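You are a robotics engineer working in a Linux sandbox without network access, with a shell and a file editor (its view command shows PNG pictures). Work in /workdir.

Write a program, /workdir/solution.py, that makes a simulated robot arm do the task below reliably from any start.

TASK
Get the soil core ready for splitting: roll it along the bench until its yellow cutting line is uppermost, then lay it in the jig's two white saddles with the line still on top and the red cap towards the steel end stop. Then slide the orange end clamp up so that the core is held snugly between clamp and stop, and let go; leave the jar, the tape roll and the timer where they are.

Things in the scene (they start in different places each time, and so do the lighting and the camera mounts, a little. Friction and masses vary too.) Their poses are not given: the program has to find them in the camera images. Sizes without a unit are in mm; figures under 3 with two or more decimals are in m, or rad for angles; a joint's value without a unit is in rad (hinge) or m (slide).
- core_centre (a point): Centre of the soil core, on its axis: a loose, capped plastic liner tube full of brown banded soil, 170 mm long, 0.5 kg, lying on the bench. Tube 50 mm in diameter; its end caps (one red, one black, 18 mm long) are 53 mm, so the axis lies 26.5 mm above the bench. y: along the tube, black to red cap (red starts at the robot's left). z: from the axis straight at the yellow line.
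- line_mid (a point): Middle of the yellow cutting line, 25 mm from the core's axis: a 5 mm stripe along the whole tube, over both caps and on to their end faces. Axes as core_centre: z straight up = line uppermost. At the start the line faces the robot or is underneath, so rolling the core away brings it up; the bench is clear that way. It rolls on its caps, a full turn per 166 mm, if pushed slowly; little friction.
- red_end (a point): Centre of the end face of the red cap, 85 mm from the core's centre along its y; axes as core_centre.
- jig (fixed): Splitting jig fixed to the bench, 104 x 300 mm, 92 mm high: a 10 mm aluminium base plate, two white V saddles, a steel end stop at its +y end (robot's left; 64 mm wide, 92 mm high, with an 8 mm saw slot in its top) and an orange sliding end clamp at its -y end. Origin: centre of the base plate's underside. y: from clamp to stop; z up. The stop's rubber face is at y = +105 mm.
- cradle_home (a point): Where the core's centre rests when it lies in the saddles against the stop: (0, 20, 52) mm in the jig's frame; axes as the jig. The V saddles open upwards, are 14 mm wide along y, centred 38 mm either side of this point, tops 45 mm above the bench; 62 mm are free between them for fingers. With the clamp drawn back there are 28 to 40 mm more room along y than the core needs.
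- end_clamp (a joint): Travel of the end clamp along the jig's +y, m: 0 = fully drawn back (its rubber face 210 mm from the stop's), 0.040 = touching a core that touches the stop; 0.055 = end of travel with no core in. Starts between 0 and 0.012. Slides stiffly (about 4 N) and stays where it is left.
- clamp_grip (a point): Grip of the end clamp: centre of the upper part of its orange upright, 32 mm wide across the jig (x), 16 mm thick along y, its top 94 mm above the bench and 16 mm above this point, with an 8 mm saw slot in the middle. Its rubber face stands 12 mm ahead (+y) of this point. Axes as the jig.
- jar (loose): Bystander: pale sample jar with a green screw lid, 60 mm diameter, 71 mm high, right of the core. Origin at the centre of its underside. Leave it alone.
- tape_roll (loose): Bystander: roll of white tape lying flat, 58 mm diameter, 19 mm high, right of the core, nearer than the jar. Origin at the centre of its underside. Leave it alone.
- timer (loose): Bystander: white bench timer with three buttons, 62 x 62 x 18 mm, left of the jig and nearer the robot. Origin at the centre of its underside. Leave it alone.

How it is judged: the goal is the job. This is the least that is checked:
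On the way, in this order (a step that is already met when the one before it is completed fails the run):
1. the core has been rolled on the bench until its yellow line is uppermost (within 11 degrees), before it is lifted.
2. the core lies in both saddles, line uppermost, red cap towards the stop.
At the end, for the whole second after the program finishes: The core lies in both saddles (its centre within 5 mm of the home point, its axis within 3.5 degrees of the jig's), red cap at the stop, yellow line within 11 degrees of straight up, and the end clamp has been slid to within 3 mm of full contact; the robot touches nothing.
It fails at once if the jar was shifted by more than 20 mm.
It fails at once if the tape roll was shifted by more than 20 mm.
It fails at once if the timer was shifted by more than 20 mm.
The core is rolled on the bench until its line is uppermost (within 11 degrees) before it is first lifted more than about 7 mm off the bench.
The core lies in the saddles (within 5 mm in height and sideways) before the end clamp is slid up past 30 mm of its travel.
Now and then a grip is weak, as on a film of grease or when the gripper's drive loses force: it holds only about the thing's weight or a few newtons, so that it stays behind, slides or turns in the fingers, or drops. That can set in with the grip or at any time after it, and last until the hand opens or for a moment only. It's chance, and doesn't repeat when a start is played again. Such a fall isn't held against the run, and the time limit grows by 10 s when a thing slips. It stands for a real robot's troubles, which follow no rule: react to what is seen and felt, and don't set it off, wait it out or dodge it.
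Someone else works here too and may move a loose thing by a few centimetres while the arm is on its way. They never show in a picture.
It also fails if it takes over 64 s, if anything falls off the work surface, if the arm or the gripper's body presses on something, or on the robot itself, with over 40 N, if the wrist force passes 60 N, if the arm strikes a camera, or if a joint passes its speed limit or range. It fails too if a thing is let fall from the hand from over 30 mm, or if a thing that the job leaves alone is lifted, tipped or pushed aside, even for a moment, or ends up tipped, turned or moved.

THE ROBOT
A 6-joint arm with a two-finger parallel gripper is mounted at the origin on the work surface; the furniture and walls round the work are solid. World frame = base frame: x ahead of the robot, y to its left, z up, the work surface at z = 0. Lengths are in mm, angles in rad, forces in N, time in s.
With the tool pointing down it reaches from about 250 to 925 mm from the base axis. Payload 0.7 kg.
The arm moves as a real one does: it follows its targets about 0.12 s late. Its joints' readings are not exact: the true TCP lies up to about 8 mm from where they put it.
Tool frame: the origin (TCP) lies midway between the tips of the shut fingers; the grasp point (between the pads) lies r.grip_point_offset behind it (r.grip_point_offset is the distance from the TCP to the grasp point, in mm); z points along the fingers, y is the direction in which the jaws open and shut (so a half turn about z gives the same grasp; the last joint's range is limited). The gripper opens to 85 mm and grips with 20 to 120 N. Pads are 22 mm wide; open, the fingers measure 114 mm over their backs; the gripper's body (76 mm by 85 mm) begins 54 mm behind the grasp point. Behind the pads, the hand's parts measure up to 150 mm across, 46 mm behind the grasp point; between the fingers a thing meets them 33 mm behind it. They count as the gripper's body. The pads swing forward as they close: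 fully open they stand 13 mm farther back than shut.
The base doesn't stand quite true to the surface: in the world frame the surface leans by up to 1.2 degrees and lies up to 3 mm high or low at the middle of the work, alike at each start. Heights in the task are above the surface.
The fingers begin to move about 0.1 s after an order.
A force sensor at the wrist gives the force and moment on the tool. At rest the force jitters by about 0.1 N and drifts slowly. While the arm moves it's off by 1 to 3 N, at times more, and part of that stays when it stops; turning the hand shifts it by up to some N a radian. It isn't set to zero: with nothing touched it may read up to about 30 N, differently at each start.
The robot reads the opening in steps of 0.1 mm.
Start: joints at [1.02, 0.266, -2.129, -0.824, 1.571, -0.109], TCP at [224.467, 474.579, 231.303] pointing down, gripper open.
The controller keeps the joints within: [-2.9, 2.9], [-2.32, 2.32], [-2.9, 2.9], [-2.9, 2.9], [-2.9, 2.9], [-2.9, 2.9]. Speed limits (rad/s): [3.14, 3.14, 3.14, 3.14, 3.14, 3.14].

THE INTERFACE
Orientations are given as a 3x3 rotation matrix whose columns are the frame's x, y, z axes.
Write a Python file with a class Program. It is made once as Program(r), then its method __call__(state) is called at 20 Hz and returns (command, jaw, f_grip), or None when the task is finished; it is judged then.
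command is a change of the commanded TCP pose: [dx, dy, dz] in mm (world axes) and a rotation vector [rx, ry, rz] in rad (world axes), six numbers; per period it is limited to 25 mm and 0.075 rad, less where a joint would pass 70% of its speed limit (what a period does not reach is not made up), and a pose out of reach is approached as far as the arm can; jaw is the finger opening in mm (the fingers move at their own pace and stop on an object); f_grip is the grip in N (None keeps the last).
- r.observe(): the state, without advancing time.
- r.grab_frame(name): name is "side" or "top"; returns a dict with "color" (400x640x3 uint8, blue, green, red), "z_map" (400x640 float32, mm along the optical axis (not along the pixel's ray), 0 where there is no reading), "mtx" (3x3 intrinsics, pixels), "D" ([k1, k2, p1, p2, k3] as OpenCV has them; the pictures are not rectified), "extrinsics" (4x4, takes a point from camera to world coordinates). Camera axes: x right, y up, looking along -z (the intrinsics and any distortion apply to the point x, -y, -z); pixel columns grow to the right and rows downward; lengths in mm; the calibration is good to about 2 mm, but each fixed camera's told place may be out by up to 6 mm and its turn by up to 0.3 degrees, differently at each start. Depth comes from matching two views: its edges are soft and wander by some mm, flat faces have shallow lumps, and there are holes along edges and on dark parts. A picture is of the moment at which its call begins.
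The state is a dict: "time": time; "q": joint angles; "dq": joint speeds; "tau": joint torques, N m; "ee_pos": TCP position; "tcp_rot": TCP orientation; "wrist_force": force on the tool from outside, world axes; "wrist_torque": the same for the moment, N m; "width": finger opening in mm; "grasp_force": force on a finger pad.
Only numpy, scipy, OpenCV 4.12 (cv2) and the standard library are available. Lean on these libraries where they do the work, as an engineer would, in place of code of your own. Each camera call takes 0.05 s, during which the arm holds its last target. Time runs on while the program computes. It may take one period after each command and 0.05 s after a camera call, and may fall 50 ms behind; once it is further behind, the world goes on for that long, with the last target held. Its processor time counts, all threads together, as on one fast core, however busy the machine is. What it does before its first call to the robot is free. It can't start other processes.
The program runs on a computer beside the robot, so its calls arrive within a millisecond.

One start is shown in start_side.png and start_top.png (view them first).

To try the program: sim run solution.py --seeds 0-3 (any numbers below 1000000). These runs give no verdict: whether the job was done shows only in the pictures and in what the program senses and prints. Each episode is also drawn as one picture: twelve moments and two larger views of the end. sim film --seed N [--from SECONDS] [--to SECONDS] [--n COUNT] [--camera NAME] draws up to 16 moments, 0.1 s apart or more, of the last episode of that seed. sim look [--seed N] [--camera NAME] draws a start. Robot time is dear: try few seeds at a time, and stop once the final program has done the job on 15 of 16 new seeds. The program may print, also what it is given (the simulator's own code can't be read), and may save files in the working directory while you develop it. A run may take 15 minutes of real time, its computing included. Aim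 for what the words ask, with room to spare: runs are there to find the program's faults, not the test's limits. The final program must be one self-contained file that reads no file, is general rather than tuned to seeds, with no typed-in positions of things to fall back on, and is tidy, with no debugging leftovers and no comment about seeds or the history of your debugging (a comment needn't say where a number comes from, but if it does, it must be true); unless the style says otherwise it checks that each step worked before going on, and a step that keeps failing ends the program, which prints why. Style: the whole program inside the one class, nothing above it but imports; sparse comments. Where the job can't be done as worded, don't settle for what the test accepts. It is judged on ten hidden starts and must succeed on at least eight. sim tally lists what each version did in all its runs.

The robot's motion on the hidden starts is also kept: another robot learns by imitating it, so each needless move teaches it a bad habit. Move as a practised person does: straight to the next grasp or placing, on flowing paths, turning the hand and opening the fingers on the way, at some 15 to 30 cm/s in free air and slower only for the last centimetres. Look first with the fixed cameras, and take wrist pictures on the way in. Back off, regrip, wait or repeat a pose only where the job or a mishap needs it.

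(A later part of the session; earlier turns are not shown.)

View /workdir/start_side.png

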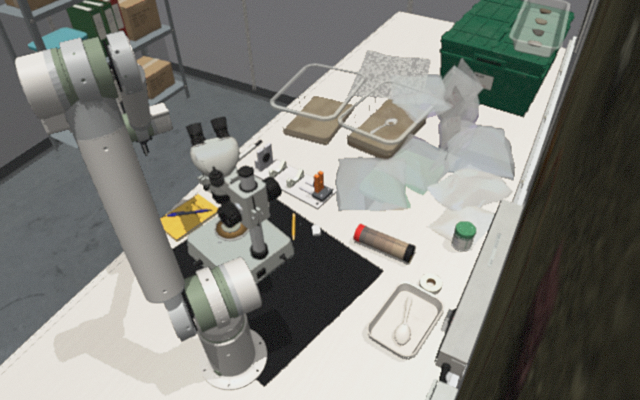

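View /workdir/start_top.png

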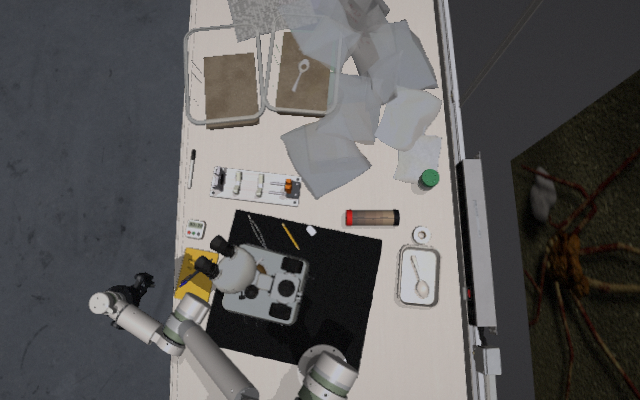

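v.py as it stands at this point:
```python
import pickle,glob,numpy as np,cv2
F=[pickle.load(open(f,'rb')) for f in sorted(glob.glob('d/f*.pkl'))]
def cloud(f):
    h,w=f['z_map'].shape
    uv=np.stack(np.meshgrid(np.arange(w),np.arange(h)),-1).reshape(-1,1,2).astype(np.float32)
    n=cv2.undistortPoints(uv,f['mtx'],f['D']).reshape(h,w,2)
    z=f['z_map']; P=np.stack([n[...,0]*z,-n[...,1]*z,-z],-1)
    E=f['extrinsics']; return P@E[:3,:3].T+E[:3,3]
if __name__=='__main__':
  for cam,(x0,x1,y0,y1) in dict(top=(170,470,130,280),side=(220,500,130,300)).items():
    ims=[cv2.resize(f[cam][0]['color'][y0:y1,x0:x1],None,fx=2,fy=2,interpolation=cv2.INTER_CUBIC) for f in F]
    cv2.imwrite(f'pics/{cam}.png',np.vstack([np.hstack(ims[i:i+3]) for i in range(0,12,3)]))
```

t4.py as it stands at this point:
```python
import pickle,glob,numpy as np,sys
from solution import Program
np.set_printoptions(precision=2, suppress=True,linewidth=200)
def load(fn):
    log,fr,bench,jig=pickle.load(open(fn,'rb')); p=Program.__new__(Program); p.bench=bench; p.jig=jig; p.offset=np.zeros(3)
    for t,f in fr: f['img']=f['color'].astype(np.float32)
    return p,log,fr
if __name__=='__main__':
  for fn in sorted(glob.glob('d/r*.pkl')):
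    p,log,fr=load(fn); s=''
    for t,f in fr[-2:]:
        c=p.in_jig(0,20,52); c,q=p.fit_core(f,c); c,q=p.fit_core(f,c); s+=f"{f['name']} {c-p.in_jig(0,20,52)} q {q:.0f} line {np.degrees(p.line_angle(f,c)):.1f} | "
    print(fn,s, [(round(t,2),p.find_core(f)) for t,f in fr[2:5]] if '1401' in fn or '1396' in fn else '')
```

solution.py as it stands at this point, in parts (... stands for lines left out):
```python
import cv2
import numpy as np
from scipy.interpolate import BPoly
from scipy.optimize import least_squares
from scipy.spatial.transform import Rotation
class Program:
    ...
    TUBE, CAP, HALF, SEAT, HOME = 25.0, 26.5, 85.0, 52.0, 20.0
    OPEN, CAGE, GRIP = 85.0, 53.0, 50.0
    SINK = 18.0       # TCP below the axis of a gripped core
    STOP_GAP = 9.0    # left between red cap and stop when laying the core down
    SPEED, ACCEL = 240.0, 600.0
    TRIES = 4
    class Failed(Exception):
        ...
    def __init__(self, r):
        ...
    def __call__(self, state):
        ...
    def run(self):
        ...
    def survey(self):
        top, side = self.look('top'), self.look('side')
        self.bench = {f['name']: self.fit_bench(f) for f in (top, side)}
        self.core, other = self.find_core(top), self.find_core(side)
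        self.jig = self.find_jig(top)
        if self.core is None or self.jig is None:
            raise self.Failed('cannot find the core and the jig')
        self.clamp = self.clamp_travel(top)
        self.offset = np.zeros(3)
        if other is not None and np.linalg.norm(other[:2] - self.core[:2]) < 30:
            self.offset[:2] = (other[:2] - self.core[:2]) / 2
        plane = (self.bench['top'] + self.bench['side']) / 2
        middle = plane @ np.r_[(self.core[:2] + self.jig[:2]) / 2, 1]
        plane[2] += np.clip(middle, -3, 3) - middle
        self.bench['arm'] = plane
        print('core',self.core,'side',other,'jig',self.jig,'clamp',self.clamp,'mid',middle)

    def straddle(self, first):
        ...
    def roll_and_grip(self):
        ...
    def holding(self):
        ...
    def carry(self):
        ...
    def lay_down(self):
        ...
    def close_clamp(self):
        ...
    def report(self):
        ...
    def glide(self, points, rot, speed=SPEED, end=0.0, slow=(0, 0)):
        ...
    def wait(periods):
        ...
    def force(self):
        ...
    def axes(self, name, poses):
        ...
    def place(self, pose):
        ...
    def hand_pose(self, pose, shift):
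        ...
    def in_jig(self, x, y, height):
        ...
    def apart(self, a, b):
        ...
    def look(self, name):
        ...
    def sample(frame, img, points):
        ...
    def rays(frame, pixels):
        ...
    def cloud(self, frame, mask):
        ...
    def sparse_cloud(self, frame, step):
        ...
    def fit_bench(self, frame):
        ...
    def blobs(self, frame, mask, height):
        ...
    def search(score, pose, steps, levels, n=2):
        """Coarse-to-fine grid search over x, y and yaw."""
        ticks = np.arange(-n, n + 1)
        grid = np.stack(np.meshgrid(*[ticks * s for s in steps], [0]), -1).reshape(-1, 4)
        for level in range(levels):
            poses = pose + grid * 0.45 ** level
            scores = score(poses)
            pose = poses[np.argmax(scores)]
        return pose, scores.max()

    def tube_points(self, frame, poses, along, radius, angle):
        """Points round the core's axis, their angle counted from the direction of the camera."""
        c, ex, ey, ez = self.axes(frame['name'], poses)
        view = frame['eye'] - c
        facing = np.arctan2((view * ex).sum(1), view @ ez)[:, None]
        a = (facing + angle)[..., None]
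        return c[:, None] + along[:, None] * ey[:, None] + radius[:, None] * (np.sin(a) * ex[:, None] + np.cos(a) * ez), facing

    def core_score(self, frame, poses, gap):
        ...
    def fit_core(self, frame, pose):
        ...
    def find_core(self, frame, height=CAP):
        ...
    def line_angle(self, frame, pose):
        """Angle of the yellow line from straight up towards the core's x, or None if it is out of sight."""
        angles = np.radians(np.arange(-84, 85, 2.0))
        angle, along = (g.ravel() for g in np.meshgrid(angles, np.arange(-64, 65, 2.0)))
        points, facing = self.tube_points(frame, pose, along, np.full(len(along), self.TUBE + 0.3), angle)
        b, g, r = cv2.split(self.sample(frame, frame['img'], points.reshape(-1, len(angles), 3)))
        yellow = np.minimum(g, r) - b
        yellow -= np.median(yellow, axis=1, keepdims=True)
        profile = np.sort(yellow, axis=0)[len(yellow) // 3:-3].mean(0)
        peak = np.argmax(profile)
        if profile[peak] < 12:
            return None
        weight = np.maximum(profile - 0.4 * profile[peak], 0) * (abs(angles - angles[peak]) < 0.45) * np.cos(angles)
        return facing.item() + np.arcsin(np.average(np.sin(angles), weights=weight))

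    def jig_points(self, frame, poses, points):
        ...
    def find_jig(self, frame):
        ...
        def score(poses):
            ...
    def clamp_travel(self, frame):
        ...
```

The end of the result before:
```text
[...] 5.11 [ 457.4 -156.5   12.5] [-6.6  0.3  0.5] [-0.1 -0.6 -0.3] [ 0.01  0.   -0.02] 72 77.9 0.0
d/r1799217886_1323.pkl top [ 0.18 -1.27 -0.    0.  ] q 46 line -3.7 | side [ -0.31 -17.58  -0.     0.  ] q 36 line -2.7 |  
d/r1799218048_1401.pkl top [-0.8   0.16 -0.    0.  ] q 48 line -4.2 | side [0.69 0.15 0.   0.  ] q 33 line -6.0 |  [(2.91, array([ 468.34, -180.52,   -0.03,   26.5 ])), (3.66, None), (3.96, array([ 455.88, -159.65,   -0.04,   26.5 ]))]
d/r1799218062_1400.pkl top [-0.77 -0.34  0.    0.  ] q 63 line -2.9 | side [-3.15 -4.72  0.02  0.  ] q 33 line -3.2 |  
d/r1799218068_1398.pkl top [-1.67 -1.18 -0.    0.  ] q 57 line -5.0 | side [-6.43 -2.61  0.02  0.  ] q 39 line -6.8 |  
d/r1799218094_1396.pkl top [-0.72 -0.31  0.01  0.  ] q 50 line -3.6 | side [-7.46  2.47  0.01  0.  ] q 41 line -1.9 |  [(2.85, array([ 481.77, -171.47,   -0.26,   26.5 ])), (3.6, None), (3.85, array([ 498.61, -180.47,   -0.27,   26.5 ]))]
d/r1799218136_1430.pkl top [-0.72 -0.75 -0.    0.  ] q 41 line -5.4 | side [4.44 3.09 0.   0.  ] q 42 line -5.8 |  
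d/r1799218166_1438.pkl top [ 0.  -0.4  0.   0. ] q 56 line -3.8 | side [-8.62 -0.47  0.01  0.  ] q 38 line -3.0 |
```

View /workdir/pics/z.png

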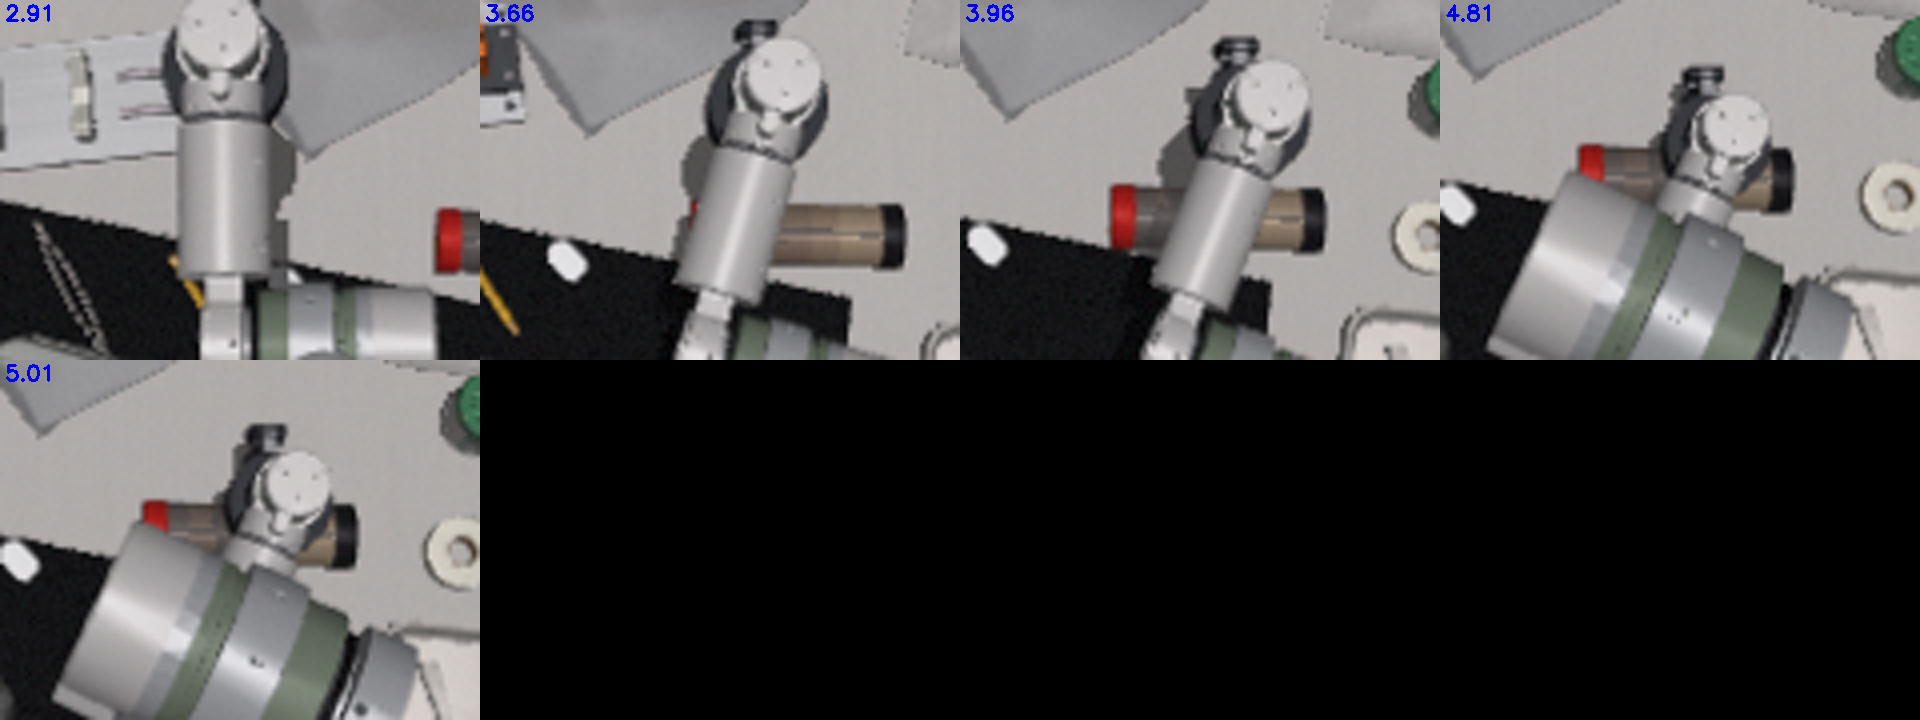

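```bash
cd /workdir; cp solution.py v1.py; cat > solution.py <<'E'
import cv2
import numpy as np
from scipy.interpolate import BPoly
from scipy.optimize import least_squares
from scipy.spatial.transform import Rotation


class Program:
    """Rolls the soil core line-up between the open fingers, lays it in the jig and slides the clamp up.

    A pose is (x, y, yaw, height above the bench) as the top camera has it. self.offset takes it to
    the arm's coordinates and is refined by touch; self.side_shift takes it to the side camera's.
    """

    TUBE, CAP, HALF = 25.0, 26.5, 85.0
    SEAT, HOME, CLAMP_BACK, CLAMP_TRAVEL = 52.0, 20.0, -125.0, 40.0
    OPEN, CAGE, GRIP, HALF_PAD = 85.0, 53.0, 50.0, 11.0
    SINK = 18.0       # TCP below the axis of a gripped core
    STOP_GAP = 9.0    # left between red cap and stop when laying the core down
    MAX_LEAN = 0.5    # the most the hand leans to bring the line up
    SEEN = 17.0       # least outline contrast that counts as seeing the core
    SPEED, ACCEL = 240.0, 600.0
    ATTEMPTS = 5

    class Failed(Exception):
        """The job cannot go on."""

    class Mishap(Exception):
        """A step went wrong; find the core again and start over from where it lies."""

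    def __init__(self, r):
        self.r = r
        self.state = r.observe()
        self.pos, self.rot = self.state['ee_pos'].copy(), self.state['tcp_rot'].copy()
        self.vel, self.jaw, self.dt = np.zeros(3), self.OPEN, 0.05
        self.forces, self.bench, self.ray_z = [], {}, {}
        self.task = self.run()

    def __call__(self, state):
        self.dt = np.clip(state['time'] - self.state['time'], 0.05, 0.1)
        self.state = state
        self.forces = self.forces[-5:] + [state['wrist_force']]
        pos, rot = self.pos, self.rot
        try:
            next(self.task)
        except StopIteration:
            return None
        except self.Failed as why:
            print('Stopped:', why)
            return None
        self.vel = (self.pos - pos) / self.dt
        return np.r_[self.pos - pos, Rotation.from_matrix(self.rot @ rot.T).as_rotvec()], self.jaw, self.GRIP

    # The job

    def run(self):
        self.survey()
        # The first trip swings outwards, round the microscope.
        route = [self.pos + (200, 50, 80), np.array([650.0, 300.0, 300.0]), self.place(self.core) + (0, 0, 270)]
        for attempt in range(self.ATTEMPTS):
            try:
                if attempt:
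                    route = yield from self.find_again()
                yield from self.straddle(route)
                if self.core[3] == self.CAP:
                    yield from self.roll_and_grip()
                else:
                    yield from self.grip()
                if self.line is None or abs(self.line) > self.MAX_LEAN:
                    yield from self.lay_down(self.first_place, self.lean)
                    raise self.Mishap('the core has to be rolled again')
                yield from self.lay_down(self.in_jig(self.HOME - self.STOP_GAP, self.SEAT), self.lean - self.line)
                self.check_seated(0.12)
                yield from self.close_clamp()
                return
            except self.Mishap as why:
                print(f"{self.state['time']:.1f} s: {why}")
        raise self.Failed(f'no success in {self.ATTEMPTS} attempts')

    def survey(self):
        top, side = self.look('top'), self.look('side')
        self.bench = {frame['name']: self.fit_bench(frame) for frame in (top, side)}
        self.core, from_side, self.jig = self.find_core(top), self.find_core(side), self.find_jig(top)
        if self.core is None or from_side is None or self.jig is None:
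            raise self.Failed('cannot find the core and the jig')
        self.first_place, self.pitch, self.lean = self.core, 0.0, 0.0
        self.side_shift = np.r_[from_side[:2] - self.core[:2], 0, 0]
        self.offset = np.r_[self.side_shift[:2] / 2, 0]
        plane = (self.bench['top'] + self.bench['side']) / 2
        middle = plane @ np.r_[(self.core[:2] + self.jig[:2]) / 2, 1]
        self.bench['arm'] = plane + (0, 0, np.clip(middle, -3, 3) - middle)

    def find_again(self):
        """Let go, wait for the core to lie still, and return a route to it."""
        self.jaw, last = max(self.jaw, 70), None
        yield from self.glide([self.pos + 0.15 * self.vel], self.rot)
        for tries in range(12):
            for name in ('top', 'side'):
                frame = self.look(name)
                seen, self.pitch = self.find_fallen_core(frame)
                if seen is not None:
                    break
            if seen is not None and last is not None and self.apart(seen, last) < 2.5:
                break
            if seen is None and tries % 4 == 1:
                yield from self.glide([self.pos + (0, 0, 60), np.r_[self.pos[0], self.pos[1] - 90, 200]], self.rot)
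            last = seen
            yield from self.wait(3)
        else:
            raise self.Failed('cannot find the core lying still')
        if not -2.0 < seen[2] < 1.0:
            raise self.Failed('the core lies turned further than the wrist can follow')
        line = self.line_angle(frame, seen + self.side_shift * (name == 'side'))
        # The hand only ever leans away from the robot, which keeps the wrist off the microscope.
        self.core, self.lean = seen, line if seen[3] != self.CAP and line and 0 < line < self.MAX_LEAN else 0.0
        grasp, rot = self.grasp_pose()
        across = (self.pos - grasp) @ rot
        if abs(across[0]) < 15 and abs(across[1]) < 8 and abs(self.rot[:, 0] @ rot[:, 1]) < 0.15:
            return []
        top = max(self.pos[2], grasp[2] + 110)
        return [np.r_[self.pos[:2], top], np.r_[self.pos[:2], top], np.r_[grasp[:2], top], grasp - 80 * rot[:, 2]]

    def straddle(self, route):
        """Bring the open fingers down either side of the core, watching for it to be moved on the way."""
        self.jaw = self.OPEN
        while self.state['width'] < 60:
            yield
        looks = [(240, 'side'), (140, 'side'), (75, 'top')] if route and self.core[3] == self.CAP else []
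        zero, speed = self.force(), self.SPEED
        while True:
            grasp, rot = self.grasp_pose()
            for left in self.glide(route + [grasp], rot, speed, slow=(15, 45)):
                if left > 90:
                    zero = self.force()
                elif self.force(2)[2] - zero[2] > 8:
                    self.pos, self.vel = self.state['ee_pos'] + (0, 0, 3), np.zeros(3)
                    if self.pos[2] - grasp[2] < 14:
                        return
                    yield from self.glide([self.pos + (0, 0, 40)], self.rot)
                    raise self.Mishap('a finger came down on something')
                if looks and left < looks[0][0]:
                    name = looks.pop(0)[1]
                    seen = self.find_core(self.look(name))
                    seen = self.core if seen is None else seen - self.side_shift * (name == 'side')
                    if self.apart(seen, self.core) > 4:
                        break
                yield
            else:
                return
            yield
            self.core, speed = seen, min(self.SPEED, 60 + left)
            over = self.grasp_pose()[0] + (0, 0, max(0.8 * (self.pos - grasp)[2], 55))
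            route = [self.pos + 0.3 * left * self.vel / self.SPEED * (left > 100), over]

    def roll_and_grip(self):
        ahead = self.axes('arm', self.core)[1]
        for _ in range(3):
            yield from self.roll(ahead)
            yield from self.grip()
            if self.line is not None and abs(self.line) < 0.09:
                return
            self.jaw = self.CAGE
            yield from self.wait(4)
        raise self.Mishap('the line does not stay on top')

    def roll(self, ahead):
        """One pad rolls the core while the other closes in, so that it cannot run on."""
        blind = 45 if self.core[0] < self.jig[0] - 25 else -45
        start, zero = self.core, self.force(2)
        low, high, speed = -np.inf, np.inf, 0.0
        for tick in range(140):
            if tick % 3 == 0:
                frame, self.core, line = self.track(self.core)
                slack = max(frame['width'] / 2 - self.TUBE, 0)
                gap = self.place(self.core) - frame['tcp']
                if abs(gap @ ahead) > slack + 14 or np.linalg.norm(gap[:2]) > 35:
                    raise self.Mishap('the core is not between the fingers')
                # The pads bound the error in the core's place, and the pushing one touches it.
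                low, high = max(low, -slack - gap @ ahead), min(high, slack - gap @ ahead)
                rolled = (self.core - start)[:2] @ ahead[:2]
                error = np.clip(0, low, high) if abs(rolled) < 3 else low if rolled > 0 else high
                goal = self.place(self.core) @ ahead + error + (blind if line is None else -line * self.CAP)
            left = goal - self.pos @ ahead
            if abs(left) < 0.7 and frame['width'] < self.CAGE + 0.5:
                return
            if np.linalg.norm(self.force(2) - zero) > 15:
                self.pos = self.state['ee_pos'] + (0, 0, 3)
                raise self.Mishap('the core does not roll')
            limit = 25 if self.jaw > self.CAGE else 42
            speed += np.clip(np.clip(3.5 * left, -limit, limit) - speed, -10, 10)
            self.pos = self.pos + ahead * speed * self.dt
            self.jaw = max(self.CAGE, self.jaw - 36 * self.dt)
            yield
        raise self.Mishap('the line does not come up')

    def grip(self):
        while self.jaw > 50:
            self.jaw -= np.clip((self.jaw - 50) / 2, 1.5, 5)
            yield
        self.jaw = 0
        yield from self.wait(4)
        if not self.holding() or self.state['grasp_force'] < self.GRIP / 2:
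            raise self.Mishap('the grip is not firm')
        frame, self.core, self.line = self.track(self.core)
        across = self.rot[:, 1]
        self.offset[:2] -= ((self.place(self.core) - frame['tcp']) @ across) * across[:2]
        self.held = self.rot.T @ (self.place(self.core) - frame['tcp'])

    def holding(self):
        return 44 < self.state['width'] < 54

    def lay_down(self, target, lean):
        """Carry the core over, line it up by sight, lower it until it rests and let go."""
        rot = self.hand_rot(target, lean)
        seat = self.place(target) - rot @ self.held
        up = self.axes('arm', target)[3]
        if np.linalg.norm((seat - self.pos)[:2]) > 25:
            top = self.place(self.in_jig(0, 160))[2]
            route = [self.pos + 110 * up, np.r_[(0.8 * self.pos + 0.2 * seat)[:2], top],
                     np.r_[seat[:2], top + 10], np.r_[seat[:2], top - 10], seat + 55 * up]
            looks = [60, 30]
        else:
            route, looks = [self.pos + 30 * up, seat + 30 * up, seat + 20 * up], [60]
        for _ in self.glide(route, rot, end=70):
            if not self.holding():
                raise self.Mishap('the core slipped from the fingers')
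            yield
        zero, resting = self.force(), False
        while not resting:
            for left in self.glide([seat - 10 * up], rot, speed=70, slow=(16, 18)):
                if not self.holding():
                    raise self.Mishap('the core slipped from the fingers')
                resting = (self.force(2) - zero) @ up > 5
                if resting:
                    break
                if looks and left - 10 < looks[0]:
                    looks.pop(0)
                    frame = self.look('top')
                    away = frame['tcp'] - seat
                    expected = target + np.r_[(away - (away @ up) * up)[:2], 0, away @ up]
                    seen, score = self.fit_core(frame, expected)
                    if score > self.SEEN:
                        seat = seat - np.r_[(seen - expected)[:2], 0]
                    yield
                    break
                yield
            else:
                raise self.Failed('found nothing to rest the core on')
        self.pos, self.core = self.state['ee_pos'].copy(), target
        for self.jaw in (50, 52, 56, 70, 70, 70):
            yield

    def check_seated(self, line_limit):
        _, self.core, line = self.track(self.core)
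        x, y = self.jig_coordinates(self.core)
        if abs(x) > 4 or not -20 < y < self.HOME + 4 or abs(self.core[2] - self.jig[2]) > 0.05:
            raise self.Mishap('the core does not lie in the saddles')
        if line is None or abs(line) > line_limit:
            raise self.Mishap('the line has turned from the top')
        return y, line

    def close_clamp(self):
        """Push the back of the clamp's upright with the side of the nearly shut fingers."""
        _, _, along, up = self.axes('arm', self.jig)
        rot = self.hand_rot(self.jig)
        drawn_back = self.place(self.in_jig(self.CLAMP_BACK - self.HALF_PAD, 72))
        behind, full = drawn_back - 11 * along, drawn_back @ along + self.CLAMP_TRAVEL
        start = self.pos
        for left in self.glide([start + 105 * up, behind + 70 * up, behind + 70 * up, behind], rot, slow=(20, 80)):
            if (self.state['ee_pos'] - start) @ up > 45:
                self.jaw = 10
            if left > 45:
                zero = self.force()
            elif (self.force(2) - zero) @ up > 10:
                raise self.Failed('no room for the fingers behind the clamp')
            yield
        for _ in range(2):
            speed = 0
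            while (zero - self.force(2)) @ along < 21:
                left = full - self.pos @ along
                if left < -22:
                    raise self.Failed('the clamp meets no resistance')
                speed = min(speed + 20, np.clip(4 * left, 22, 55))
                self.pos = self.pos + along * speed * self.dt
                yield
            pushed = self.state['ee_pos'].copy()
            self.pos, self.vel = pushed, np.zeros(3)
            y, line = self.check_seated(0.18)
            if y > self.HOME - 3.5 and pushed @ along > full - 12:
                break
            yield from self.wait(4)
        else:
            raise self.Failed('the clamp does not bring the core up to the stop')
        yield from self.glide([pushed - 10 * along, pushed - 10 * along + 50 * up], rot)
        yield from self.wait(3)
        print(f'Core clamped, line {np.degrees(line):+.0f} degrees from the top')

    # Motion

    def glide(self, points, rot, speed=SPEED, end=0.0, slow=(0, 0)):
        """Move along a Bezier curve, yielding the distance left; slow is (the last mm, their speed)."""
        path = BPoly(np.array([self.pos] + points)[:, None], [0, 1])(np.linspace(0, 1, 200))
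        along = np.r_[0, np.cumsum(np.linalg.norm(np.diff(path, axis=0), axis=1))]
        length, start = max(along[-1], 1.0), self.rot
        turn = Rotation.from_matrix(rot @ start.T).as_rotvec()
        speed = min(speed, 0.38 * length / max(np.linalg.norm(turn), 1e-6))
        v, done = np.linalg.norm(self.vel), 0.0
        while done < length:
            left = length - done
            v = min(speed, v + self.ACCEL * self.dt, np.sqrt(end ** 2 + self.ACCEL * left))
            if slow[0]:
                v = min(v, np.sqrt(slow[1] ** 2 + self.ACCEL * max(left - slow[0], 0)))
            done = min(length, done + v * self.dt)
            self.pos = np.array([np.interp(done, along, c) for c in path.T])
            u = min(1.0, done / length / 0.8)
            self.rot = Rotation.from_rotvec(turn * u * u * (3 - 2 * u)).as_matrix() @ start
            yield length - done

    @staticmethod
    def wait(periods):
        yield from range(periods)

    def force(self, periods=6):
        return np.mean(self.forces[-periods:], axis=0)

    # Geometry

    def axes(self, name, pose):
        """Origin and axes of a thing that lies parallel to the bench; takes one pose or many."""
        a, b, c = self.bench[name]
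        x, y, yaw, height = pose.T
        ez = np.array([-a, -b, 1]) / np.linalg.norm([a, b, 1])
        ey = np.stack([-np.sin(yaw), np.cos(yaw), b * np.cos(yaw) - a * np.sin(yaw)], -1)
        ey /= np.linalg.norm(ey, axis=-1, keepdims=True)
        return np.stack([x, y, a * x + b * y + c], -1) + height[..., None] * ez, np.cross(ey, ez), ey, ez

    def place(self, pose):
        return self.axes('arm', pose)[0] + self.offset

    def hand_rot(self, pose, lean=0.0, pitch=0.0):
        """Pointing down with the jaws across the thing, then leant about its y and pitched about its x."""
        _, ex, ey, ez = self.axes('arm', pose)
        return (Rotation.from_rotvec(pitch * ex) * Rotation.from_rotvec(lean * ey)).as_matrix() @ np.c_[ey, ex, -ez]

    def grasp_pose(self):
        """A little towards the red cap, which centres the fingers better between the saddles."""
        rot = self.hand_rot(self.core, self.lean, self.pitch)
        return self.place(self.core) + rot @ (3, 0, self.SINK), rot

    def in_jig(self, y, height):
        return self.jig + (-y * np.sin(self.jig[2]), y * np.cos(self.jig[2]), 0, height)

    def jig_coordinates(self, pose):
        c, s = np.cos(self.jig[2]), np.sin(self.jig[2])
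        return np.array([[c, s], [-s, c]]) @ (pose - self.jig)[:2]

    def apart(self, a, b):
        return np.linalg.norm((a - b)[:2]) + self.HALF * abs(np.sin(a[2] - b[2]))

    # Vision

    def look(self, name):
        """A frame with each pixel's height; in 'img', whatever the arm covers is NaN."""
        state = self.r.observe()
        frame = dict(self.r.grab_frame(name), name=name, tcp=state['ee_pos'], width=state['width'])
        frame['eye'], depth = frame['extrinsics'][:3, 3], frame['z_map']
        if name not in self.ray_z:
            v, u = np.mgrid[3.5:depth.shape[0]:8, 3.5:depth.shape[1]:8]
            coarse = self.rays(frame, np.c_[u.ravel(), v.ravel()])[:, 2].reshape(u.shape)
            self.ray_z[name] = cv2.resize(np.float32(coarse), depth.shape[::-1])
        frame['height'] = np.where(depth > 0, self.ray_z[name] * depth + np.float32(frame['eye'][2]), np.float32('nan'))
        covered = cv2.dilate(np.uint8(frame['height'] > frame['tcp'][2] + 80), np.ones((5, 5)))
        frame['img'] = np.float32(frame['color'])
        frame['img'][covered > 0] = np.nan
        return frame

    def track(self, pose):
        """The core near a known pose, and its line, from the side camera if the top one is blocked."""
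        for name, shift in (('top', 0), ('side', self.side_shift)):
            frame = self.look(name)
            seen, score = self.fit_core(frame, pose + shift)
            if score > self.SEEN:
                return frame, seen - shift, self.line_angle(frame, seen)
        raise self.Mishap('lost sight of the core')

    @staticmethod
    def sample(frame, img, points):
        c = (points - frame['eye']) @ frame['extrinsics'][:3, :3]
        x, y = -c[..., 0] / c[..., 2], c[..., 1] / c[..., 2]
        k1, k2, p1, p2, k3 = frame['D']
        r2 = x * x + y * y
        gain = 1 + r2 * (k1 + r2 * (k2 + r2 * k3))
        K = frame['mtx']
        u = K[0, 0] * (x * gain + 2 * p1 * x * y + p2 * (r2 + 2 * x * x)) + K[0, 2]
        v = K[1, 1] * (y * gain + 2 * p2 * x * y + p1 * (r2 + 2 * y * y)) + K[1, 2]
        return cv2.remap(img, np.float32(u), np.float32(v), cv2.INTER_LINEAR, borderMode=cv2.BORDER_REPLICATE)

    @staticmethod
    def rays(frame, pixels):
        n = cv2.undistortPoints(np.float32(pixels).reshape(-1, 1, 2), frame['mtx'], frame['D']).reshape(-1, 2)
        return np.c_[n[:, 0], -n[:, 1], -np.ones(len(n))] @ frame['extrinsics'][:3, :3].T

    def cloud(self, frame, step):
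        v, u = step * np.array(np.nonzero(frame['z_map'][::step, ::step]))
        return frame['eye'] + self.rays(frame, np.c_[u, v]) * frame['z_map'][v, u, None]

    def fit_bench(self, frame):
        p = self.cloud(frame, 4)
        p = p[(p[:, 0] > 250) & (np.hypot(p[:, 0], p[:, 1]) < 850) & (abs(p[:, 2]) < 30)]
        A = np.c_[p[:, :2], np.ones(len(p))]
        return least_squares(lambda c: A @ c - p[:, 2], np.zeros(3), jac=lambda c: A, loss='cauchy', f_scale=3,
                             x_scale=[0.002, 0.002, 1], ftol=1e-4).x

    def blobs(self, frame, mask, height):
        """Places of the largest colour patches low over the work, each taken to be at the given height."""
        _, _, stats, centres = cv2.connectedComponentsWithStats(np.uint8(mask & (frame['height'] < 160)))
        order = np.argsort(-stats[1:, cv2.CC_STAT_AREA]) + 1
        order = order[stats[order, cv2.CC_STAT_AREA] >= 12]
        if not len(order):
            return []
        a, b, c = self.bench[frame['name']]
        normal, rays = np.array([-a, -b, 1]), self.rays(frame, centres[order])
        points = frame['eye'] + rays * ((c + height - frame['eye'] @ normal) / (rays @ normal))[:, None]
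        return [p[:2] for p in points if p[0] > 350 and np.hypot(*p[:2]) < 900 and p[1] > -420]

    @staticmethod
    def search(score, pose, steps, levels, n=2):
        """Coarse-to-fine grid search over x, y and yaw."""
        ticks = np.arange(-n, n + 1)
        grid = np.stack(np.meshgrid(*[ticks * s for s in steps], [0]), -1).reshape(-1, 4)
        for level in range(levels):
            poses = pose + grid * 0.45 ** level
            scores = score(poses)
            pose = poses[np.argmax(scores)]
        return pose, scores.max()

    def tube_points(self, frame, poses, along, radius, angle):
        """Points round the core's axis, their angle counted from the direction of the camera."""
        c, ex, ey, ez = self.axes(frame['name'], np.atleast_2d(poses))
        view = frame['eye'] - c
        facing = np.arctan2((view * ex).sum(1), view @ ez)[:, None]
        a = (facing + angle)[..., None]
        outward = np.sin(a) * ex[:, None] + np.cos(a) * ez
        return c[:, None] + along[:, None] * ey[:, None] + np.reshape(radius, (-1, 1)) * outward, facing

    def core_score(self, frame, poses, gap):
        """Mean contrast across the core's sides and the rims of its caps."""
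        c, _, ey, _ = self.axes(frame['name'], poses[0])
        red_faces = (frame['eye'] - c) @ ey > 0
        s = np.tile(np.r_[-80:-68:4, -62:63:6.2, 72:81:4], 2)
        arc, one = np.linspace(-1.1, 1.1, 9), np.ones(9)
        along = np.r_[s, -85 * one, -67 * one, 85 * one, 67 * one]
        radius = np.r_[np.where(abs(s) > 67, self.CAP, self.TUBE), np.full(36, 26.0)]
        sides = np.repeat([-1.55, 1.55], len(s) // 2)
        angle = np.r_[sides, arc + np.pi * (not red_faces), arc, arc + np.pi * red_faces, arc]
        d_along, d_radius = gap * np.r_[0 * s, -one, one, one, -one], gap * np.r_[np.ones(len(s)), np.zeros(36)]
        outer, inner = (self.sample(frame, frame['img'], self.tube_points(
            frame, poses, along + k * d_along, radius + k * d_radius, angle)[0]) for k in (1, -1))
        b, g, r = np.moveaxis(np.nan_to_num(outer - inner), -1, 0)
        return np.maximum(np.c_[b[:, :-27], r[:, -27:-18], (g - r)[:, -18:]], -10).mean(1)

    def fit_core(self, frame, pose):
        pose, _ = self.search(lambda p: self.core_score(frame, p, 5), pose, (4, 4, 0.04), 1)
        return self.search(lambda p: self.core_score(frame, p, 2), pose, (1.6, 1.6, 0.016), 4)

    def find_core(self, frame):
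        """Search about the red cap, taking the core to lie on the bench."""
        h, s, v = cv2.split(cv2.cvtColor(frame['color'], cv2.COLOR_BGR2HSV))
        yaw = np.arange(-np.pi, np.pi, 0.05)
        best, best_score = None, 1.3 * self.SEEN
        for x, y in self.blobs(frame, ((h < 6) | (h > 172)) & (s > 110) & (v > 50), self.CAP + 16)[:2]:
            poses = np.c_[x + 76 * np.sin(yaw), y - 76 * np.cos(yaw), yaw, np.full(len(yaw), self.CAP)]
            pose, score = self.fit_core(frame, poses[np.argmax(self.core_score(frame, poses, 7))])
            if score > best_score:
                best, best_score = pose, score
        return best

    def find_fallen_core(self, frame):
        """Pose and pitch of the core at whatever height it lies."""
        pose = self.find_core(frame)
        if pose is None:
            return None, 0.0
        along, angle = (g.ravel() for g in np.meshgrid(np.arange(-66, 67, 3.0), [-0.2, 0, 0.2]))
        crest = self.tube_points(frame, pose, along, self.TUBE, angle)[0]
        rise = (self.sample(frame, frame['height'], crest) - crest[..., 2])[0]
        clear = np.isfinite(rise + self.sample(frame, frame['img'], crest)[0, :, 0])
        if clear.sum() < 30:
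            return None, 0.0
        slope, lift = np.polyfit(along[clear], rise[clear], 1)
        shift = self.side_shift * (frame['name'] == 'side')
        view = frame['eye'] - self.axes(frame['name'], pose)[0]
        per_mm = np.r_[view[:2] / view[2], 0, 1]
        seated = pose + per_mm * (self.SEAT - self.CAP)
        x, y = self.jig_coordinates(seated - shift)
        if abs(x) < 6 and abs(y) < 26 and abs(pose[2] - self.jig[2]) < 0.06 and abs(slope) < 0.12:
            pose, slope = seated, 0.0
        elif lift > 9:
            pose = pose + per_mm * lift
        else:
            slope = 0.0
        return self.fit_core(frame, pose)[0] - shift, np.arctan(slope)

    def line_angle(self, frame, pose):
        """Angle of the yellow line from straight up towards the core's x, or None if it is out of sight."""
        angles = np.radians(np.arange(-84, 85, 2.0))
        angle, along = (g.ravel() for g in np.meshgrid(angles, np.arange(-80, 81, 2.0)))
        radius = np.where(abs(along) > 67, self.CAP, self.TUBE) + 0.3
        points, facing = self.tube_points(frame, pose, along, radius, angle)
        strip = self.sample(frame, frame['img'], points.reshape(-1, len(angles), 3))
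        strip = strip[np.isfinite(strip[..., 0]).mean(1) > 0.4]
        if len(strip) < 8:
            return None
        yellow = np.minimum(strip[..., 1], strip[..., 2]) - strip[..., 0]
        yellow = np.nan_to_num(yellow - np.nanmedian(yellow, axis=1, keepdims=True))
        profile = np.sort(yellow, axis=0)[len(yellow) // 3:-2].mean(0)
        peak = np.argmax(profile)
        if profile[peak] < 14:
            return None
        weight = np.maximum(profile - 0.4 * profile[peak], 0) * (abs(angles - angles[peak]) < 0.45) * np.cos(angles)
        return facing.item() + np.arcsin(np.average(np.sin(angles), weights=weight))

    def find_jig(self, frame):
        """Roughly from the orange clamp and the tall stop, then from the plate's dark screws, rails and edge."""
        h, s, v = cv2.split(cv2.cvtColor(frame['color'], cv2.COLOR_BGR2HSV))
        grey = np.log(cv2.cvtColor(frame['color'], cv2.COLOR_BGR2GRAY) + np.float32(20))
        dark = cv2.GaussianBlur(cv2.morphologyEx(grey, cv2.MORPH_BLACKHAT, np.ones((5, 5))), (0, 0), 0.6)
        groups = [[(x, y, 14) for x in (-40, 40) for y in (-138, 138)],
                  [(x, y, 14) for x in (-16, 16) for y in range(-80, -45, 8)],
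                  [(-52, y, 6) for y in range(-140, 141, 14)]]
        marks = np.concatenate(groups)
        weight = np.concatenate([np.full(len(g), w / len(g)) for g, w in zip(groups, (4, 1, 1.5))])

        def score(poses):
            c, ex, ey, ez = self.axes(frame['name'], poses)
            points = c[:, None] + marks[:, :1] * ex[:, None] + marks[:, 1:2] * ey[:, None] + marks[:, 2:] * ez
            return np.sqrt(self.sample(frame, dark, points) + 0.03) @ weight

        p = self.cloud(frame, 2)
        height = p[:, 2] - np.c_[p[:, :2], np.ones(len(p))] @ self.bench[frame['name']]
        tall = p[(height > 60) & (height < 105), :2]
        best, best_score = None, 2.8
        for clamp in self.blobs(frame, (h > 6) & (h < 21) & (s > 130) & (v > 60), 68)[:5]:
            d = tall - clamp
            d = d[(abs(np.hypot(*d.T) - 225) < 25) & (d[:, 1] > 170)]
            if len(d) < 4:
                continue
            d = np.median(d, axis=0)
            pose = np.r_[clamp + d - 110 * d / np.linalg.norm(d), np.arctan2(-d[0], d[1]), 0]
            pose, _ = self.search(score, pose, (2, 2, 0.015), 1, n=6)
            pose, value = self.search(score, pose, (1, 1, 0.007), 3)
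            if value > best_score:
                best, best_score = pose, value
        return best
E
cat > t4.py <<'E'
import pickle,glob,numpy as np,sys,time
from solution import Program
np.set_printoptions(precision=2, suppress=True,linewidth=200)
class R:
    def observe(s): return s.st
    def grab_frame(s,n): return s.f[n]
def mk():
    r=R(); r.st=dict(ee_pos=np.array([224,474,231.]),tcp_rot=np.eye(3),width=85,time=0); return Program(r),r
def load(fn):
    log,fr,bench,jig=pickle.load(open(fn,'rb'))[:4]; p,r=mk(); r.f={f['name']:f for t,f in fr[:2]}; p.survey()
    def frames():
        for t,f in fr:
            r.st=dict(ee_pos=f['tcp'],width=f['width']); r.f={f['name']:f}; yield t,p.look(f['name'])
    return p,log,frames
deg=lambda a: None if a is None else round(float(np.degrees(a)),1)
if __name__=='__main__':
  from v import F
  for f in F:
    p,r=mk(); r.f={n:f[n][0] for n in f}; t=time.time(); p.survey(); t=time.time()-t
    top=p.look('top'); h=top['height']
    P=p.cloud(top,1); P=P[(P[:,2]>340)&(P[:,2]<400)&(P[:,0]>330)&(P[:,1]>150)&(P[:,1]<280)]
    print(f'{t:.3f}',p.core,p.side_shift,p.jig,p.find_fallen_core(top),p.find_fallen_core(p.look('side')),np.percentile(P,95,axis=0).round())
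  for fn in sorted(glob.glob('d/r*.pkl')):
    p,log,frames=load(fn); print(fn); pose=p.core
    for t,f in frames():
        sh=p.side_shift*(f['name']=='side')
        if f['tcp'][1]<0 and f['tcp'][2]<30:
            pose,q=p.fit_core(f,pose); 
            if '1401' in fn or '1430' in fn: print('  roll',round(t,2),pose,round(q),deg(p.line_angle(f,pose)))
        elif t>8:
            g=p.in_jig(12,52 if f['width']<40 else f['tcp'][2]+15); c,q=p.fit_core(f,g+sh); ff=p.find_fallen_core(f)
            print('  jig',f['name'],round(t,2),p.jig_coordinates(c-sh),round(q),deg(p.line_angle(f,c)),'| found',None if ff[0] is None else (p.jig_coordinates(ff[0]),round(ff[0][3]),round(g[3]),deg(ff[1])))
        else:
            c=p.find_core(f); 
            if c is not None and f['name']=='top': pose=c
E
python3 t4.py
```

```text
0.671 [ 498.49 -174.21   -0.3    26.5 ] [-4.89  2.42  0.    0.  ] [623.7  220.67   0.01   0.  ] (array([ 498.49, -174.21,   -0.3 ,   26.5 ]), np.float64(0.0)) (array([ 498.41, -174.06,   -0.28,   26.5 ]), np.float64(0.0)) [379. 260. 380.]
0.133 [ 468.36 -180.45   -0.03   26.5 ] [1.14 0.59 0.   0.  ] [594.45 210.58   0.1    0.  ] (array([ 468.36, -180.6 ,   -0.04,   26.5 ]), np.float64(0.0)) (array([ 468.28, -180.6 ,   -0.04,   26.5 ]), np.float64(0.0)) [376. 259. 381.]
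0.098 [ 485.96 -130.02    0.13   26.5 ] [  0.99 -13.72   0.     0.  ] [591.84 239.6    0.02   0.  ] (array([ 485.96, -130.02,    0.13,   26.5 ]), np.float64(0.0)) (array([ 485.96, -130.02,    0.13,   26.5 ]), np.float64(0.0)) [373. 271. 374.]
0.126 [ 481.53 -171.46   -0.26   26.5 ] [-2.22  4.15  0.    0.  ] [615.67 204.26  -0.09   0.  ] (array([ 481.53, -171.46,   -0.26,   26.5 ]), np.float64(0.0)) (array([ 481.63, -171.6 ,   -0.26,   26.5 ]), np.float64(0.0)) [378. 265. 381.]
0.118 [ 504.8  -159.9    -0.27   26.5 ] [ 2.85 -3.37  0.    0.  ] [588.54 231.03   0.14   0.  ] (array([ 504.8 , -159.9 ,   -0.27,   26.5 ]), np.float64(0.0)) (array([ 504.8 , -159.9 ,   -0.26,   26.5 ]), np.float64(0.0)) [373. 263. 373.]
0.116 [ 502.33 -145.22   -0.17   26.5 ] [-0.32  0.    0.    0.  ] [593.49 212.64  -0.19   0.  ] (array([ 502.33, -145.22,   -0.17,   26.5 ]), np.float64(0.0)) (array([ 502.25, -145.25,   -0.17,   26.5 ]), np.float64(0.0)) [375. 266. 373.]
0.137 [ 491.23 -171.78   -0.13   26.5 ] [5.77 3.2  0.   0.  ] [604.35 221.08   0.07   0.  ] (array([ 491.23, -171.78,   -0.13,   26.5 ]), np.float64(0.0)) (array([ 491.23, -171.78,   -0.13,   26.5 ]), np.float64(0.0)) [375. 259. 386.]
0.106 [ 497.3  -139.23   -0.2    26.5 ] [-5.69  2.28  0.    0.  ] [618.67 195.21   0.12   0.  ] (array([ 497.3 , -139.23,   -0.2 ,   26.5 ]), np.float64(0.0)) (array([ 497.25, -139.38,   -0.19,   26.5 ]), np.float64(0.0)) [375. 261. 380.]
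0.106 [ 478.9  -137.06    0.05   26.5 ] [-3.36 -9.6   0.    0.  ] [592.17 212.55  -0.16   0.  ] (array([ 478.9 , -137.06,    0.05,   26.5 ]), np.float64(0.0)) (array([ 479.12, -136.91,    0.05,   26.5 ]), np.float64(0.0)) [374. 261. 380.]
0.102 [ 463.32 -163.03   -0.28   26.5 ] [14.25  5.08  0.    0.  ] [610.93 196.49   0.16   0.  ] (array([ 463.32, -163.03,   -0.28,   26.5 ]), np.float64(0.0)) (array([ 463.32, -163.03,   -0.28,   26.5 ]), np.float64(0.0)) [368. 260. 376.]
0.127 [ 511.7  -175.57   -0.23   26.5 ] [-5.49  4.23  0.    0.  ] [581.69 227.88  -0.03   0.  ] (array([ 511.7 , -175.57,   -0.23,   26.5 ]), np.float64(0.0)) (array([ 511.7 , -175.57,   -0.23,   26.5 ]), np.float64(0.0)) [376. 264. 377.]
0.121 [ 514.11 -171.37    0.05   26.5 ] [-8.43  5.54  0.    0.  ] [626.6  233.68  -0.2    0.  ] (array([ 514.11, -171.37,    0.05,   26.5 ]), np.float64(0.0)) (array([ 514.11, -171.37,    0.06,   26.5 ]), np.float64(0.0)) [383. 264. 379.]
d/r1799217886_1323.pkl
  jig top 9.89 [ 2.32 13.56] 40 -1.4 | found None
  jig side 9.94 [ 2.79 11.62] 42 -4.4 | found (array([-1.09,  9.08]), 116, 112, 9.5)
  jig top 10.14 [ 3.56 13.39] 42 -0.7 | found None
  jig side 10.19 [ 2.61 11.59] 39 -4.0 | found (array([-0.34,  9.47]), 103, 100, 9.8)
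  jig top 13.04 [ 0.18 12.14] 37 -3.8 | found None
  jig side 13.09 [-1.48 10.43] 45 -2.6 | found (array([-1.47, 10.23]), 52, 52, 0.0)
  jig top 17.29 [ 0.28 19.13] 47 -3.9 | found (array([ 0.2 , 19.04]), 52, 52, 0.0)
  jig side 17.34 [-1.37 16.57] 38 -3.2 | found (array([-1.47, 16.43]), 52, 52, 0.0)
d/r1799218048_1401.pkl
  roll 4.81 [ 455.85 -159.69   -0.04   26.5 ] 31 None
  roll 5.01 [ 455.7  -159.51   -0.03   26.5 ] 30 None
  roll 5.21 [ 455.2  -159.18   -0.04   26.5 ] 30 None
  roll 5.41 [ 458.63 -159.18   -0.05   26.5 ] 32 None
  roll 5.61 [ 472.21 -160.53   -0.09   26.5 ] 25 None
  roll 5.81 [ 480.21 -161.11   -0.04   26.5 ] 37 -76.0
  roll 6.01 [ 483.66 -161.43   -0.05   26.5 ] 40 None
  roll 6.21 [ 493.98 -161.14   -0.04   26.5 ] 43 -66.0
  roll 6.41 [ 501.26 -161.54   -0.04   26.5 ] 43 -53.4
  roll 6.61 [ 510.86 -161.68   -0.04   26.5 ] 42 -32.6
  roll 6.81 [ 515.71 -161.68   -0.04   26.5 ] 40 -18.7
  roll 7.01 [ 521.31 -162.4    -0.04   26.5 ] 42 -10.5
  roll 7.21 [ 522.52 -161.68   -0.04   26.5 ] 42 -7.5
  roll 7.71 [ 525.39 -162.15   -0.03   26.5 ] 42 -1.3
  jig top 10.21 [ 0.98 11.51] 41 -1.8 | found None
  jig side 10.26 [ 2.54 13.36] 40 -7.8 | found (array([ 1.28, 11.36]), 112, 111, 3.6)
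  jig top 10.51 [ 2.05 11.66] 43 -0.6 | found (array([ 2.71, 12.13]), 97, 99, 0.6)
  jig side 10.56 [ 2.52 11.61] 38 -7.9 | found (array([ 4.46, 13.  ]), 92, 94, 0.1)
  jig top 13.21 [ 0.3  10.94] 39 -5.3 | found (array([ 0.43, 11.12]), 52, 52, 0.0)
  jig side 13.26 [ 0.85 11.67] 44 -6.6 | found (array([ 7.91, 15.79]), 45, 52, -2.7)
  jig top 17.91 [ 0.29 19.98] 47 -4.7 | found (array([ 0.25, 19.77]), 52, 52, 0.0)
  jig side 17.96 [ 0.47 19.99] 36 -5.7 | found (array([ 6.86, 24.05]), 46, 52, -1.7)
d/r1799218062_1400.pkl
  jig top 9.97 [ 2.82 11.99] 56 0.0 | found (array([ 2.57, 11.74]), 115, 114, 1.1)
  jig side 10.03 [ 1.05 14.35] 42 -1.8 | found (array([-1.39, 13.01]), 113, 111, 2.6)
  jig top 10.28 [ 4.36 11.93] 55 -0.5 | found (array([ 4.57, 12.04]), 99, 99, 2.4)
  jig side 10.32 [ 1.   13.87] 34 -4.5 | found (array([ 1.71, 14.55]), 93, 94, 0.3)
  jig top 13.28 [-0.35 10.58] 50 -3.1 | found (array([-0.48, 10.64]), 52, 52, 0.0)
  jig side 13.32 [-6.38 12.03] 43 -2.1 | found (array([-6.56, 11.91]), 52, 52, 0.0)
  jig top 17.57 [-0.31 19.8 ] 60 -3.0 | found (array([-0.28, 19.72]), 52, 52, 0.0)
  jig side 17.62 [-5.66 19.87] 36 -4.0 | found (array([-5.66, 19.88]), 52, 52, 0.0)
d/r1799218068_1398.pkl
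  jig top 10.6 [ 4.82 13.5 ] 44 -2.6 | found (array([ 4.74, 13.43]), 115, 114, 0.2)
  jig side 10.65 [ 0.7  13.93] 33 -3.3 | found None
  jig top 10.9 [ 4.86 13.33] 43 -2.3 | found (array([ 4.41, 14.15]), 105, 103, 1.5)
  jig side 10.95 [-1.19 12.67] 29 -2.6 | found None
  jig top 13.8 [-0.54 11.75] 47 -5.3 | found (array([-0.69, 11.5 ]), 52, 52, -3.8)
  jig side 13.85 [-5.31 10.11] 46 -6.1 | found (array([-1.07, 14.8 ]), 47, 52, -1.7)
  jig top 17.65 [-0.56 19.63] 56 -5.6 | found (array([-0.51, 19.49]), 52, 52, 0.0)
  jig side 17.7 [-5.28 17.58] 42 -5.7 | found (array([-0.59, 23.86]), 46, 52, -1.4)
d/r1799218094_1396.pkl
  jig top 9.65 [ 2.71 12.26] 37 -1.0 | found None
  jig side 9.7 [ 0.43 12.44] 39 -4.0 | found (array([ 0.78, 14.21]), 111, 112, 2.1)
  jig top 9.95 [ 4.2  13.53] 37 -0.2 | found (array([ 4.51, 13.91]), 100, 102, -2.0)
  jig side 10.0 [ 1.33 12.3 ] 37 -5.5 | found (array([ 5.11, 16.32]), 91, 96, -1.7)
  jig top 12.9 [-0.11 11.23] 40 -3.6 | found (array([-0.24, 11.1 ]), 52, 52, 0.0)
  jig side 12.95 [-4.58 10.29] 48 -1.8 | found (array([ 1.16, 15.38]), 46, 52, -3.9)
  jig top 16.55 [-0.   19.71] 47 -3.8 | found (array([-0.11, 19.59]), 52, 52, 0.0)
  jig side 16.6 [-4.45 18.11] 42 -1.9 | found (array([ 0.9 , 22.62]), 46, 52, -4.9)
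d/r1799218136_1430.pkl
  roll 4.75 [ 491.19 -172.34   -0.13   26.5 ] 33 -50.1
  roll 4.95 [ 491.19 -172.02   -0.13   26.5 ] 35 -50.1
  roll 5.15 [ 491.19 -171.87   -0.13   26.5 ] 35 -50.0
  roll 5.35 [ 498.31 -172.82   -0.13   26.5 ] 36 -35.6
  roll 5.55 [ 508.48 -173.73   -0.13   26.5 ] 35 -14.7
  roll 6.05 [ 512.01 -173.59   -0.12   26.5 ] 34 -6.6
  roll 6.35 [ 511.87 -174.31   -0.13   26.5 ] 33 -6.8
  roll 6.55 [ 512.19 -173.73   -0.12   26.5 ] 34 -7.0
  roll 7.05 [ 513.97 -174.13   -0.13   26.5 ] 35 -4.3
  jig top 9.65 [-1.28 10.96] 40 0.3 | found (array([-1.18, 11.07]), 115, 116, 2.8)
  jig side 9.7 [ 1.2  12.94] 50 -3.4 | found (array([ 5.92, 15.52]), 109, 113, 2.6)
  jig top 9.9 [ 1.61 11.16] 41 -0.2 | found None
  jig side 9.95 [ 2.39 13.4 ] 48 -3.8 | found (array([ 7.08, 16.16]), 96, 101, 2.4)
  jig top 12.85 [-0.14 10.01] 34 -5.6 | found (array([-0.18, 10.01]), 52, 52, 0.0)
  jig side 12.9 [-0.45 12.28] 53 -5.0 | found (array([-0.07, 12.35]), 52, 52, 0.0)
  jig top 17.15 [-0.11 20.03] 41 -5.4 | found (array([-0.08, 20.  ]), 52, 52, 0.0)
  jig side 17.2 [-0.23 20.92] 44 -5.6 | found (array([ 0.14, 21.12]), 52, 52, 0.0)
d/r1799218166_1438.pkl
  jig top 10.45 [ 0.78 12.31] 46 -2.3 | found None
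  jig side 10.5 [ 1.23 11.78] 52 -6.0 | found (array([ 1.85, 12.09]), 112, 113, 6.1)
  jig top 10.75 [ 1.91 12.32] 48 -2.4 | found None
  jig side 10.8 [ 0.3  10.93] 47 -4.9 | found (array([ 3.16, 12.42]), 93, 96, 3.9)
  jig top 13.75 [ 0.6 11.2] 42 -4.5 | found (array([ 0.54, 11.24]), 52, 52, 0.0)
  jig side 13.8 [-2.   11.21] 48 -4.1 | found (array([ 5.54, 15.4 ]), 45, 52, -2.0)
  jig top 17.7 [ 0.46 19.86] 54 -4.4 | found (array([ 0.26, 19.88]), 52, 52, 0.0)
  jig side 17.75 [-2.   18.86] 42 -4.2 | found (array([ 5.91, 23.65]), 45, 52, -1.8)
```

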